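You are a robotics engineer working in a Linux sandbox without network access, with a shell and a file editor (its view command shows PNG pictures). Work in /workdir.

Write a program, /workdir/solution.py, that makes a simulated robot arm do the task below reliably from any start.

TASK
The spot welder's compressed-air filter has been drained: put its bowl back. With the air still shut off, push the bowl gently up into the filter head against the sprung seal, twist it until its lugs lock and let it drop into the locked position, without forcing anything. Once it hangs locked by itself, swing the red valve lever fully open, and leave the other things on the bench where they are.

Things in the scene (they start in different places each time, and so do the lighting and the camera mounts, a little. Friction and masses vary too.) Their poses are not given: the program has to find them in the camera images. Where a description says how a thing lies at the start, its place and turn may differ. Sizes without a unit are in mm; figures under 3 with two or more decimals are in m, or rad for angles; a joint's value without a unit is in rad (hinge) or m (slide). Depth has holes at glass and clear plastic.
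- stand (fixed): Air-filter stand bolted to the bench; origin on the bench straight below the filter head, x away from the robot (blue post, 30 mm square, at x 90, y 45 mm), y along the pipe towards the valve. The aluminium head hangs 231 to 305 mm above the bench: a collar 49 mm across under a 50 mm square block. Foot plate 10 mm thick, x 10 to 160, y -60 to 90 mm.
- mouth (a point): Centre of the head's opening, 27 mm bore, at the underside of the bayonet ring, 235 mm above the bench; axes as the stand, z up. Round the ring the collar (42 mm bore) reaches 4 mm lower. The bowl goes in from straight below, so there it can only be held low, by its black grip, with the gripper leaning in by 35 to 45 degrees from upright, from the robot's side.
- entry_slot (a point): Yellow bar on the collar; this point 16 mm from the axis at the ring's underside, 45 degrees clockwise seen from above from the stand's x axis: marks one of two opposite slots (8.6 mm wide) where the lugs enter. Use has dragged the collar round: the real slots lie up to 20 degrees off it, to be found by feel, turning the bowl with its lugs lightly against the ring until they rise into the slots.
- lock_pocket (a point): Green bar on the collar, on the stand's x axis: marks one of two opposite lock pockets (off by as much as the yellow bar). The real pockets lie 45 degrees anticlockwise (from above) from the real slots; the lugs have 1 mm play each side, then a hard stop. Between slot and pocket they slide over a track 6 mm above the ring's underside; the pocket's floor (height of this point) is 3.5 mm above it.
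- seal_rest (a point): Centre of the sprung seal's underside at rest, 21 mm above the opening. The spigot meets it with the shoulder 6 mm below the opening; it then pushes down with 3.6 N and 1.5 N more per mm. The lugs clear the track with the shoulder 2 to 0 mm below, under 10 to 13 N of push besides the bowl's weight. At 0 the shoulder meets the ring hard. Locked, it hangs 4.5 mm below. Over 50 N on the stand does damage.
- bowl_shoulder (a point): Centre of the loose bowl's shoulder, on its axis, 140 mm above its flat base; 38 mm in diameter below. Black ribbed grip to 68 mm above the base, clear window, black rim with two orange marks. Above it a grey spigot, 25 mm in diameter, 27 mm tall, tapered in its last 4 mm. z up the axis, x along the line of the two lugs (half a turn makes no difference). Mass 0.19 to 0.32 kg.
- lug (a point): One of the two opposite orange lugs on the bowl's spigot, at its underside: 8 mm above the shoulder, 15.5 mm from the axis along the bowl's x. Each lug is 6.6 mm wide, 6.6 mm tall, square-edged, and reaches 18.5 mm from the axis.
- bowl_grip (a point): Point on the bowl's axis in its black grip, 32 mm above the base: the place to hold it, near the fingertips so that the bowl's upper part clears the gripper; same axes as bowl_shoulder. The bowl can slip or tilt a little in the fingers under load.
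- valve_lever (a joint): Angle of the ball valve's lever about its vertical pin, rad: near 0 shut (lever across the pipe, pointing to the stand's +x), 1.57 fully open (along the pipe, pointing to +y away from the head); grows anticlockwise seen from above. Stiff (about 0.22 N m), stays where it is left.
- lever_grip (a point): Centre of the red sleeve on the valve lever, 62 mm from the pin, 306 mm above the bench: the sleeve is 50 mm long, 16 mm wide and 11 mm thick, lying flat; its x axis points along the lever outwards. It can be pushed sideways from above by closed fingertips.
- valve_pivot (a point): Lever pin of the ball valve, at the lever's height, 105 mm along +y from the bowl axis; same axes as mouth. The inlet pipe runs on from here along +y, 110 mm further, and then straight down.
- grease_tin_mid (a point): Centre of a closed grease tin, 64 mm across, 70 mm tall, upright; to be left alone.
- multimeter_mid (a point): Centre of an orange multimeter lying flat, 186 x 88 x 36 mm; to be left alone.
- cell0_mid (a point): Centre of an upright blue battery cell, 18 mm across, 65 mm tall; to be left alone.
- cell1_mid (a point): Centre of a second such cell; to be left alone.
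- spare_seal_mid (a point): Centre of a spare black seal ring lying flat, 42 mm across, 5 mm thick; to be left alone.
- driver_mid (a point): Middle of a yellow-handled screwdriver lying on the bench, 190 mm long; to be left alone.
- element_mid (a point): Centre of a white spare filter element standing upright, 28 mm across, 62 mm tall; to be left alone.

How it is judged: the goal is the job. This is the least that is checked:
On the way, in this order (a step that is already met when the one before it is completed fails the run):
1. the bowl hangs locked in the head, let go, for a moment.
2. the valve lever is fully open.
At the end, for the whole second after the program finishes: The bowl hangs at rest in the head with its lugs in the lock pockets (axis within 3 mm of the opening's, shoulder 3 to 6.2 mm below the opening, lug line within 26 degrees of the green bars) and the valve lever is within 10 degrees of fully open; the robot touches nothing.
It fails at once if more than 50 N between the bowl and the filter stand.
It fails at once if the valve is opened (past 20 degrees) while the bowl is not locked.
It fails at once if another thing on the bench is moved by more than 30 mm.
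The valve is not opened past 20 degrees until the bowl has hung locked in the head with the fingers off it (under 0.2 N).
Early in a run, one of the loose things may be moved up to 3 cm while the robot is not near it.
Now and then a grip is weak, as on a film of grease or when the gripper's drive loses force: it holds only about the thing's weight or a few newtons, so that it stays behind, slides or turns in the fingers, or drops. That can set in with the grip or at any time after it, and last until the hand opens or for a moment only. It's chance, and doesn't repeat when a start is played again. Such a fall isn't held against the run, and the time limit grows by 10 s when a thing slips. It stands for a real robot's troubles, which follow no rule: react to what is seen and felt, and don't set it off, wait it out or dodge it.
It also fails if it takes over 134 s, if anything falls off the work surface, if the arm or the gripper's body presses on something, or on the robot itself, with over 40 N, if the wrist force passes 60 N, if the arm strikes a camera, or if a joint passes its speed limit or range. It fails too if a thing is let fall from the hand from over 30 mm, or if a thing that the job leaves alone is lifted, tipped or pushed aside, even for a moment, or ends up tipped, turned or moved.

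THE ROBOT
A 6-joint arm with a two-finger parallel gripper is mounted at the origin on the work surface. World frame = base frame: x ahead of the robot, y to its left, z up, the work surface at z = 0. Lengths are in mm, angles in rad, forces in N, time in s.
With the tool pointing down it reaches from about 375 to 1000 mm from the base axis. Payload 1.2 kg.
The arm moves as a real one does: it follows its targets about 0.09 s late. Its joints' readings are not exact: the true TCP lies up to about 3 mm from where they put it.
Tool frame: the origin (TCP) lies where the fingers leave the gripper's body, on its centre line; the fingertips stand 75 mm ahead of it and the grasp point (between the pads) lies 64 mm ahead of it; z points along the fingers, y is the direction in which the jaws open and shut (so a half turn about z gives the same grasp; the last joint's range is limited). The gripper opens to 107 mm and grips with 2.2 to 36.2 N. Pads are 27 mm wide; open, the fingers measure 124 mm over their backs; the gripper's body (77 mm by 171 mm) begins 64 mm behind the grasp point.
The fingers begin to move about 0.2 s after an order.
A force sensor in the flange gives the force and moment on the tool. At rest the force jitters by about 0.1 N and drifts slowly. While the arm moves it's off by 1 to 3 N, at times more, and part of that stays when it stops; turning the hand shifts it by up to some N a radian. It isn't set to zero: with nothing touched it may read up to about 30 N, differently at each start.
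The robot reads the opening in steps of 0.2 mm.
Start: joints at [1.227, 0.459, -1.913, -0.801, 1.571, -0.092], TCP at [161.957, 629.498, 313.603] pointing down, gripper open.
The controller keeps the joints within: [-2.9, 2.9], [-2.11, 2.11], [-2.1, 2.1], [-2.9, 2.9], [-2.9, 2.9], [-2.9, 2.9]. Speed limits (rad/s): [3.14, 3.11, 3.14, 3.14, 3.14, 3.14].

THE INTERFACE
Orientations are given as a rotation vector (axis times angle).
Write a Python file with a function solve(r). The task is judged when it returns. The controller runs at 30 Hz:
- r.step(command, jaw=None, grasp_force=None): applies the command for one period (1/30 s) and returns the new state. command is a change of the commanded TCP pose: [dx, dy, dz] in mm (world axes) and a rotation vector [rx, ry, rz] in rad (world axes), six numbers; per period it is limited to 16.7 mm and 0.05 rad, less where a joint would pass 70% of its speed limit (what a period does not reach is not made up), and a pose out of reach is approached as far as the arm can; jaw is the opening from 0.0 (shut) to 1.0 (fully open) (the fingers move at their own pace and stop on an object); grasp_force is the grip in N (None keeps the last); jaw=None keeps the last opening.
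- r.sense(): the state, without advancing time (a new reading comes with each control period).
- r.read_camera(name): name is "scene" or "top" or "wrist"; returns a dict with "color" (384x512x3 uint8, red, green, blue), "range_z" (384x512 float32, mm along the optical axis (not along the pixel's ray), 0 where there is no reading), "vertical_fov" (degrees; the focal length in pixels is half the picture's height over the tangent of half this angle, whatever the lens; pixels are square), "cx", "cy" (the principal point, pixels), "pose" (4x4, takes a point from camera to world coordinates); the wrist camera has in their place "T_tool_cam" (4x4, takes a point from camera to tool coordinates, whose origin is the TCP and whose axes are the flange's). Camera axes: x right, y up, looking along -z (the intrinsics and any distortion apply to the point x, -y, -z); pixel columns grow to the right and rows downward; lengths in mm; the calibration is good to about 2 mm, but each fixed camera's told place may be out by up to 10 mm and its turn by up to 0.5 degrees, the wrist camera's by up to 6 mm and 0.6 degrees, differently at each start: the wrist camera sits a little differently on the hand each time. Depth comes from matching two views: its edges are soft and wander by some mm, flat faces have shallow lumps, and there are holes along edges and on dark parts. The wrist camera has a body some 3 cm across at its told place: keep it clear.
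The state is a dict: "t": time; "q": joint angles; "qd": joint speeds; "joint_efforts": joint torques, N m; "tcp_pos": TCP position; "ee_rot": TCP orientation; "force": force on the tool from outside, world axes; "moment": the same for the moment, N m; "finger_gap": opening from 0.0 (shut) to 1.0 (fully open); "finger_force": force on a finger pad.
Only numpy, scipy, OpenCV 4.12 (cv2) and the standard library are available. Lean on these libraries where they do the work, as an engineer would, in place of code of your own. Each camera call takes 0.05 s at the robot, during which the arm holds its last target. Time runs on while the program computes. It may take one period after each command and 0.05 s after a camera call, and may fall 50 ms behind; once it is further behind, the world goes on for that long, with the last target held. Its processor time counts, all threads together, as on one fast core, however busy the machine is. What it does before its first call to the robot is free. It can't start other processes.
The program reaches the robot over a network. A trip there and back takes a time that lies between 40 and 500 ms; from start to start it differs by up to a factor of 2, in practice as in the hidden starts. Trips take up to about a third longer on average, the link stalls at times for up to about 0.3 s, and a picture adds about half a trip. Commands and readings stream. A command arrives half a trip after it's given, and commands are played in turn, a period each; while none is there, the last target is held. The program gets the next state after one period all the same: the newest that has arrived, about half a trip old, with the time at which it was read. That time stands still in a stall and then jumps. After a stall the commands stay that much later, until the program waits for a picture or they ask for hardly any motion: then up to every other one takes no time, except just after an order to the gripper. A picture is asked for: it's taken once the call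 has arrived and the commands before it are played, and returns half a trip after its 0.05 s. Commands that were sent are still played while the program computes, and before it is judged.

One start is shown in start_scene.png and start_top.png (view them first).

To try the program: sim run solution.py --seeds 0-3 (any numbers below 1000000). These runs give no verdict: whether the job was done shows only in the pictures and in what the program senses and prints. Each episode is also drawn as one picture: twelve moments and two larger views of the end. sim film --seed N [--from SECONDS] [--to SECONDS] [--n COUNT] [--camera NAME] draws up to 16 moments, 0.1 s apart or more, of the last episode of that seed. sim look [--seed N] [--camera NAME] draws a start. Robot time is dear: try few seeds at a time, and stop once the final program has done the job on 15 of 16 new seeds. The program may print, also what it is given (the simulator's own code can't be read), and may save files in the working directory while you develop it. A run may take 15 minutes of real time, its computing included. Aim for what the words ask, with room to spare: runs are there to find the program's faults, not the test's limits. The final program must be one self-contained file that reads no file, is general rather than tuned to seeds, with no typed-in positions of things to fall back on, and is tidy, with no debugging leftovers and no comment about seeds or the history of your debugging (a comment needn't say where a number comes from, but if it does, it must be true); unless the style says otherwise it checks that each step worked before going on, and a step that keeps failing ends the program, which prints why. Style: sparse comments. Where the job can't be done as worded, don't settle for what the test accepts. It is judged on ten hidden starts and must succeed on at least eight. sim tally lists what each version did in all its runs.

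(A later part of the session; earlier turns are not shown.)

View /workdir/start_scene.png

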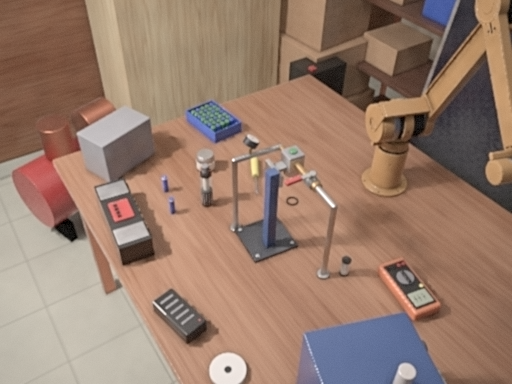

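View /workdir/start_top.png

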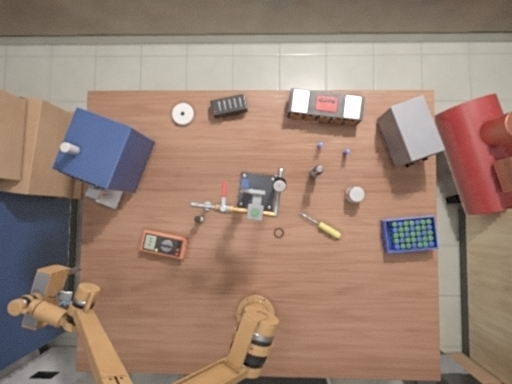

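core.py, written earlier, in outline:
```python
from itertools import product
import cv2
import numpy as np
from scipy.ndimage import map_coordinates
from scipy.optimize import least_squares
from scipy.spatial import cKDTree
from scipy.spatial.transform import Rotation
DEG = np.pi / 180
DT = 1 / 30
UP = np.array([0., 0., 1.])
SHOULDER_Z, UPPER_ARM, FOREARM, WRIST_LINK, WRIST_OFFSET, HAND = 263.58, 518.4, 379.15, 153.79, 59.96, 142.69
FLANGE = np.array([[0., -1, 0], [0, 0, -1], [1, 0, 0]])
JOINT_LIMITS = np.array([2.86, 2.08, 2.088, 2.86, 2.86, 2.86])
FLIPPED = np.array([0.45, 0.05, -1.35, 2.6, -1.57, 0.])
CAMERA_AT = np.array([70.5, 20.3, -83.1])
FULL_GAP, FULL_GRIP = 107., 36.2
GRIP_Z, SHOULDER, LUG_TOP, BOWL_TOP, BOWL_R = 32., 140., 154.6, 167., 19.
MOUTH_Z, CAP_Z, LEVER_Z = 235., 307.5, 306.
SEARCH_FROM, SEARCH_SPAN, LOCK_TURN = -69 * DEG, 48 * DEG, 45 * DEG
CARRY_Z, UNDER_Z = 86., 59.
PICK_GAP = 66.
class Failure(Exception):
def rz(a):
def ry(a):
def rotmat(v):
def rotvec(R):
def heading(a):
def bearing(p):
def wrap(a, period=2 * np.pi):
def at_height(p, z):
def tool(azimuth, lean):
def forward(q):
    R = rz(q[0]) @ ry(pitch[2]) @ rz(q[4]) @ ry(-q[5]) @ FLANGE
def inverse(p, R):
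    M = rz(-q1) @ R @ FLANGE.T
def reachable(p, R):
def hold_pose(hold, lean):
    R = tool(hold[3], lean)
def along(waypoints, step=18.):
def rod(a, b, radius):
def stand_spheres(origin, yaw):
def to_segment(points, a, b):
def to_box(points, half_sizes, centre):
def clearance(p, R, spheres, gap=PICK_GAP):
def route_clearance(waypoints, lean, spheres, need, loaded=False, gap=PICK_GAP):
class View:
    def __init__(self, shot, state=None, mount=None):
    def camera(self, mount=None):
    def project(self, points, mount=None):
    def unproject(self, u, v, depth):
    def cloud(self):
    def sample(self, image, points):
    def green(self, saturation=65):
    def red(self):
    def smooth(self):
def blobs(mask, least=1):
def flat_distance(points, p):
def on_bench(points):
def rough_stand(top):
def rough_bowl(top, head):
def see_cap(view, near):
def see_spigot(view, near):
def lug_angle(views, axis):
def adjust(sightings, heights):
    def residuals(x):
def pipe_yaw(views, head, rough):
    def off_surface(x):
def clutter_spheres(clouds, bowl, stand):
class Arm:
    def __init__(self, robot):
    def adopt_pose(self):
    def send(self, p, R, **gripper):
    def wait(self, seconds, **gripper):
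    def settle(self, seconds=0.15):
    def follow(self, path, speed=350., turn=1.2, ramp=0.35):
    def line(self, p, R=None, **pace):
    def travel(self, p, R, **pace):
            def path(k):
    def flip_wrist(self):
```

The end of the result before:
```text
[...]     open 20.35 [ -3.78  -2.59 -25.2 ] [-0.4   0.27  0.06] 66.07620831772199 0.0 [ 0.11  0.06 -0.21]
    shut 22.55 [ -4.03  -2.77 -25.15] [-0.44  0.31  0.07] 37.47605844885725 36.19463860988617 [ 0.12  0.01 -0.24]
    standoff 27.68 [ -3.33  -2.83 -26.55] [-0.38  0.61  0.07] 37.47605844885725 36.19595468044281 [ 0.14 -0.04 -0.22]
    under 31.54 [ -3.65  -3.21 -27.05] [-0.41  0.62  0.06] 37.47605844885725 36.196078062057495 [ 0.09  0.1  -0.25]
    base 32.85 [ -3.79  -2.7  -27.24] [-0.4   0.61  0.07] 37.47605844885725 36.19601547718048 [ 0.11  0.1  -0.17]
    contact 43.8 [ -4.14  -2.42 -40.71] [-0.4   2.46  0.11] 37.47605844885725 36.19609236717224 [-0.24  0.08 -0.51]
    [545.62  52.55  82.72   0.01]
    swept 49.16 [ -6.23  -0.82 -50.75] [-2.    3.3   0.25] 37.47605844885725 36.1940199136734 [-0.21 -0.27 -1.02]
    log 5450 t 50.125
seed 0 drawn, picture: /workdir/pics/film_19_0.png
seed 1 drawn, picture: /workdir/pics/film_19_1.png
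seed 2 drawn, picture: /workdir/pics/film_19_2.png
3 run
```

```bash
cd /workdir; cat > pl.py <<'E'
from core import *
import pickle,sys
np.set_printoptions(precision=2,suppress=True,linewidth=170)
def load(t):return pickle.load(open(f'/workdir/d/log_{t}.pkl','rb'))
def plot(t,series,W=1800,Hh=170):
    out=[]
    for name,ys in series:
        ys=np.array(ys).reshape(len(t),-1);im=np.full((Hh,W,3),255,'uint8');lo,hi=ys.min(),ys.max()+1e-9
        X=lambda a:(60+(a-t[0])/(t[-1]-t[0])*(W-70));Y=lambda y:Hh-12-(y-lo)/(hi-lo)*(Hh-24)
        for a in np.arange(np.ceil(t[0]),t[-1]):cv2.line(im,(int(X(a)),0),(int(X(a)),Hh),(225,225,225));cv2.putText(im,f'{a:.0f}',(int(X(a)),Hh-1),0,.35,(0,0,0))
        for y in np.linspace(lo,hi,5):cv2.line(im,(60,int(Y(y))),(W,int(Y(y))),(225,225,225));cv2.putText(im,f'{y:.2f}',(0,int(Y(y))+4),0,.4,(0,0,0))
        for k in range(ys.shape[1]):cv2.polylines(im,[np.c_[X(t),Y(ys[:,k])].astype('i4')],False,[(0,0,255),(0,160,0),(255,0,0)][k])
        cv2.putText(im,name,(70,14),0,.5,(0,0,0));out.append(im)
    return np.vstack(out)
def graph(tag,t0,t1,lean=45*DEG):
    S=[s for s in load(tag)[0] if t0<=s['t']<=t1];t=np.array([s['t'] for s in S]);g=lambda k:np.array([s[k] for s in S])
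    R=np.array([rotmat(s['ee_rot']) for s in S]);az=np.arctan2(R[:,1,2],R[:,0,2])
    G=tool(0,lean).T@(-hold_pose(np.zeros(4),lean)[0]);B=g('tcp_pos')+R@G
    F=g('force');M=g('moment');Ft=np.einsum('nji,nj->ni',R,F);Mt=np.einsum('nji,nj->ni',R,M)
    Rz=np.array([rz(a) for a in az]);Fh=np.einsum('nji,nj->ni',Rz,F);Mh=np.einsum('nji,nj->ni',Rz,M);Fh-=Fh[:8].mean(0);Mh-=Mh[:8].mean(0)
    return plot(t,[('z',B[:,2]),('xy',B[:,:2]-B[0,:2]),('az',az/DEG),('F heading frame',Fh),('M heading',Mh),('Mz',Mh[:,2])])
if __name__=='__main__':
    a=sys.argv[1:];cv2.imwrite('m.png',np.vstack([graph(a[i],float(a[i+1]),float(a[i+2])) for i in range(0,len(a),3)]))
E
python3 pl.py 12968 32.3 53 5450 32.6 50; python3 -c "
from pl import *
rows=[]
for t in (12968,5450):
    P=[p[2]['color'][...,::-1] for p in load(t)[2]];print(len(P))
    rows+=[np.hstack([P[i] for i in (3,4,5,6)]),np.hstack([P[i] for i in (7,8,12,13)])]
cv2.imwrite('m2.png',np.vstack(rows))"
```

View /workdir/m.png

View /workdir/m2.png

```text
14
14
```

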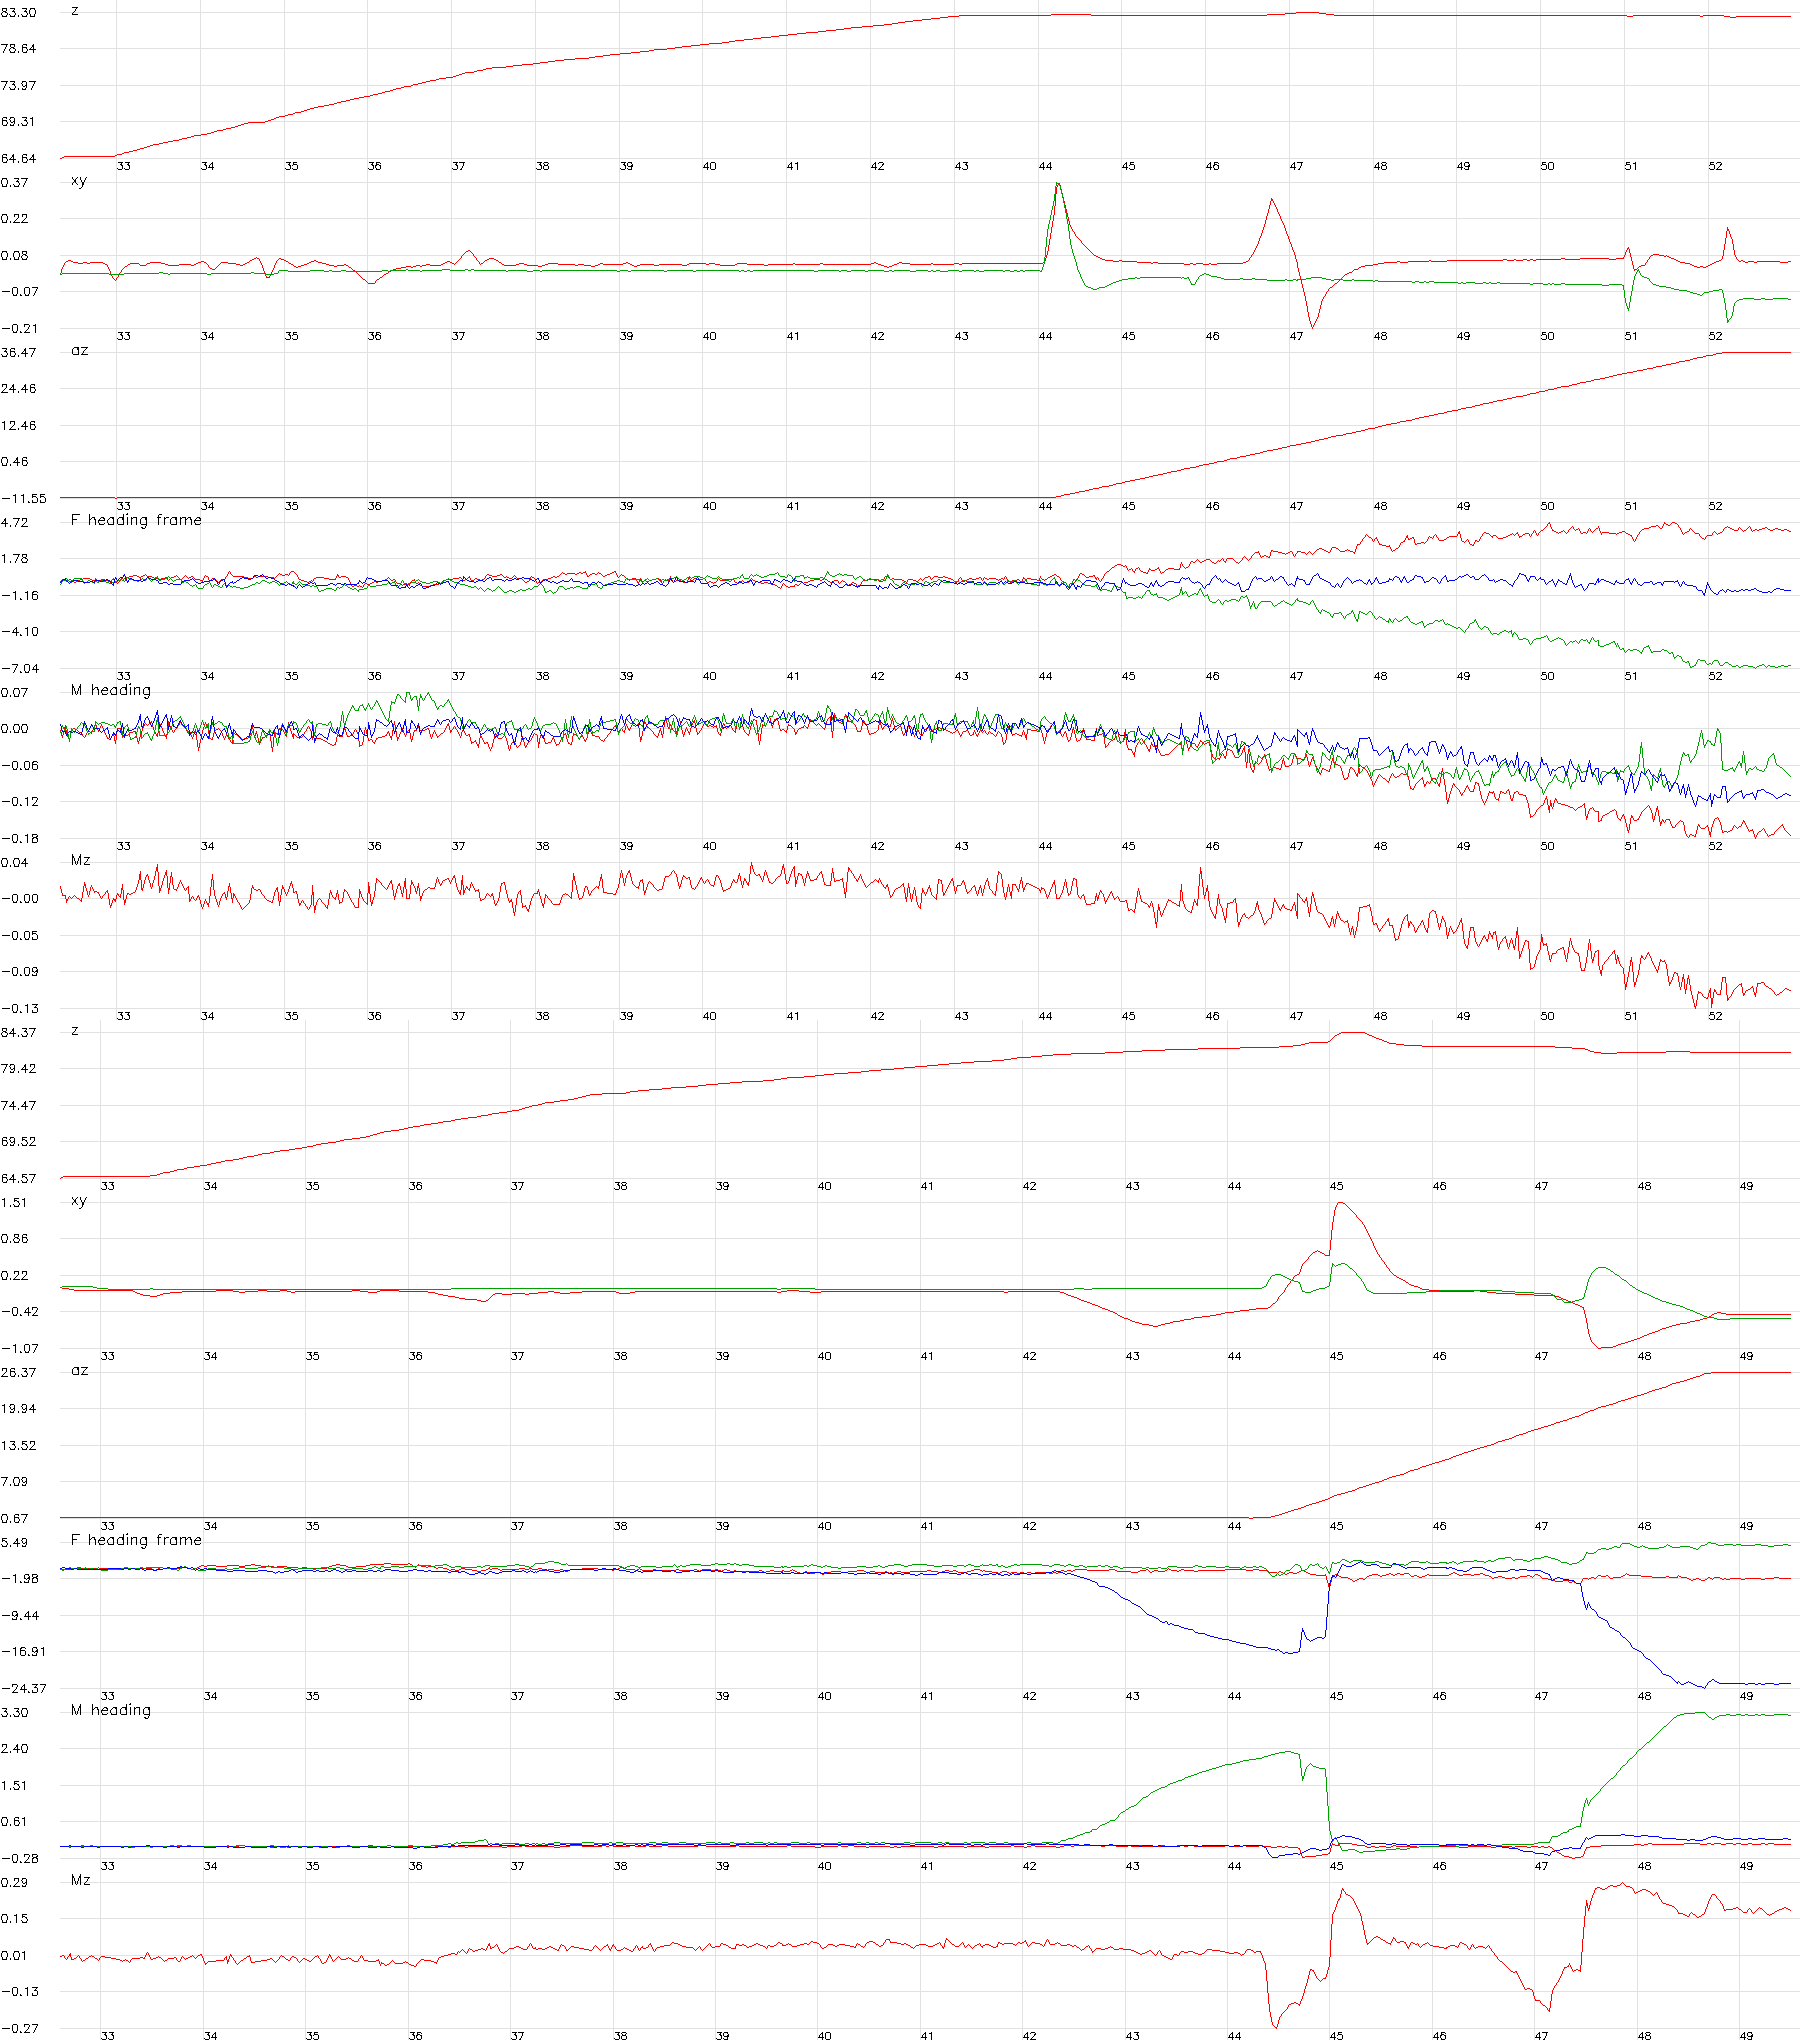

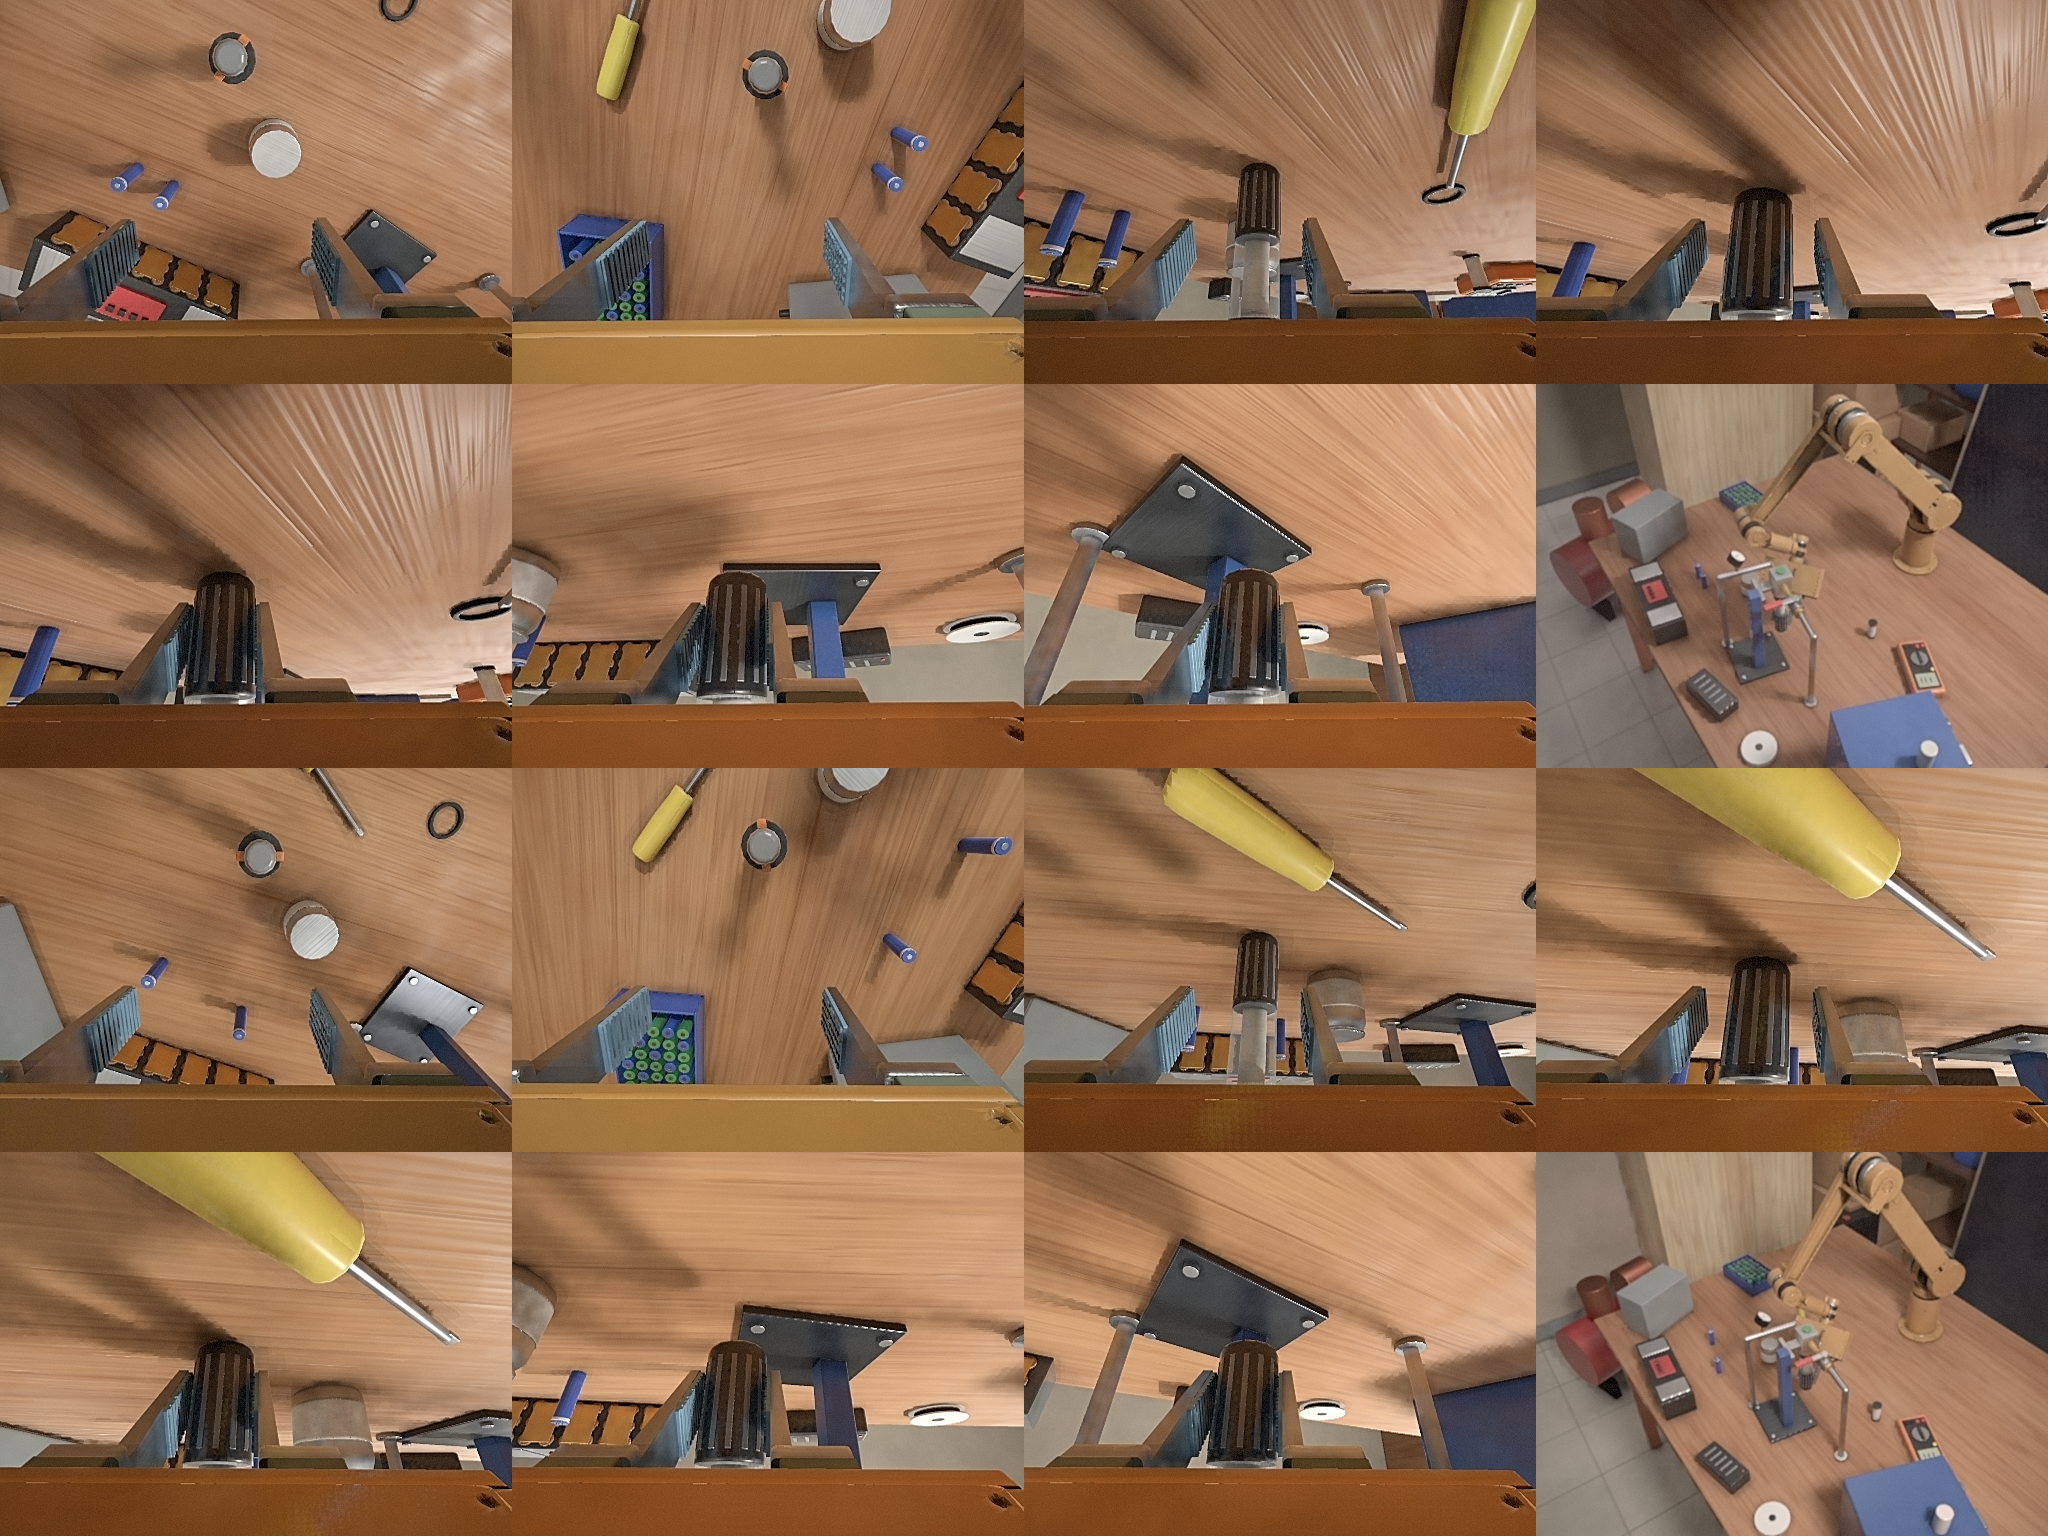

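```bash
cd /workdir; cat > off.py <<'E'
from pl import *
import time
def scene(tag):
    S,C,P=load(tag);m=np.zeros(6);top=View(P[0][2]);V=[View(p[2],S[p[1]+1],m) for p in P[1:5]]
    h0,yaw=rough_stand(top);b0=rough_bowl(top,h0);b=b0
    s=[(v,0,see_cap(v,h0)) for v in V[:2]]+[(v,1,see_spigot(v,b)) for v in V[2:]]
    m[:],(h,b),res=adjust(s,np.array([CAP_Z,163]));yaw=pipe_yaw(V[:2],h,yaw)
    tp=top.cloud()[top.smooth()];tp=tp[flat_distance(tp,b0)>35]+h-h0
    cl=clutter_spheres([v.cloud()[v.smooth()&(v.depth>190)] for v in V]+[tp],b,h)
    return h,yaw,b,cl,m
if __name__=='__main__':
  ims=[]
  for tag in (12968,90514,5450):
    h,yaw,b,cl,m=scene(tag);st=stand_spheres(h,yaw);o=[]
    for lug in range(-90,90,15):
        t=time.time();p=plan_fitting(b,lug*DEG,h,yaw,st,cl);o.append((lug,None if p is None else (round(p[1][3]/DEG),round((p[2][-1][3]-yaw)/DEG)),round(time.time()-t,1)))
    print(len(cl),o)
    im=np.zeros((600,600,3),'uint8')
    for s in np.vstack([st,cl[::-1]]):cv2.circle(im,(int(250-s[1]*.55),int(560-s[0]*.55)),3,(int(min(255,s[2]*2)),200,255-int(min(255,s[2]*3))),-1)
    cv2.circle(im,(int(250-b[1]*.55),int(560-b[0]*.55)),10,(255,255,255));ims.append(im)
  row=[]
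  for tag in (12968,5450):
    P=load(tag)[2]
    for i in (6,8,11):
        d=P[i][2]['range_z'][150:350,140:340];o=cv2.applyColorMap(np.clip((d-80)*1.5,0,255).astype('uint8'),cv2.COLORMAP_TURBO);o[d==0]=0;row.append(cv2.resize(o,(300,300),interpolation=0))
  cv2.imwrite('m.png',np.vstack([np.hstack(ims),np.hstack(row)]))
E
python3 off.py
```

View /workdir/m.png

```text
1822 [(-90, (-11, 10), 0.3), (-75, (4, 10), 0.3), (-60, (19, 10), 0.3), (-45, (34, 10), 0.2), (-30, (49, 10), 0.3), (-15, (54, 0), 0.2), (0, None, 0.3), (15, (-51, 45), 0.3), (30, (-51, 30), 0.3), (45, (-51, 15), 0.3), (60, (-41, 10), 0.1), (75, (-21, 15), 0.2)]
2532 [(-90, (-11, 10), 0.1), (-75, (4, 10), 0.1), (-60, (19, 10), 0.1), (-45, (24, 0), 0.1), (-30, (-111, 30), 0.2), (-15, (-111, 15), 0.1), (0, (-101, 10), 0.1), (15, (-86, 10), 0.2), (30, (-76, 5), 0.3), (45, (-56, 10), 0.2), (60, (-41, 10), 0.2), (75, (-26, 10), 0.2)]
1364 [(-90, (-6, 15), 0.1), (-75, (4, 10), 0.1), (-60, (19, 10), 0.1), (-45, (34, 10), 0.2), (-30, (49, 10), 0.2), (-15, (54, 0), 0.2), (0, None, 0.4), (15, (-56, 40), 0.4), (30, (-56, 25), 0.3), (45, (-56, 10), 0.2), (60, (-6, 45), 0.1), (75, (-6, 30), 0.1)]
```

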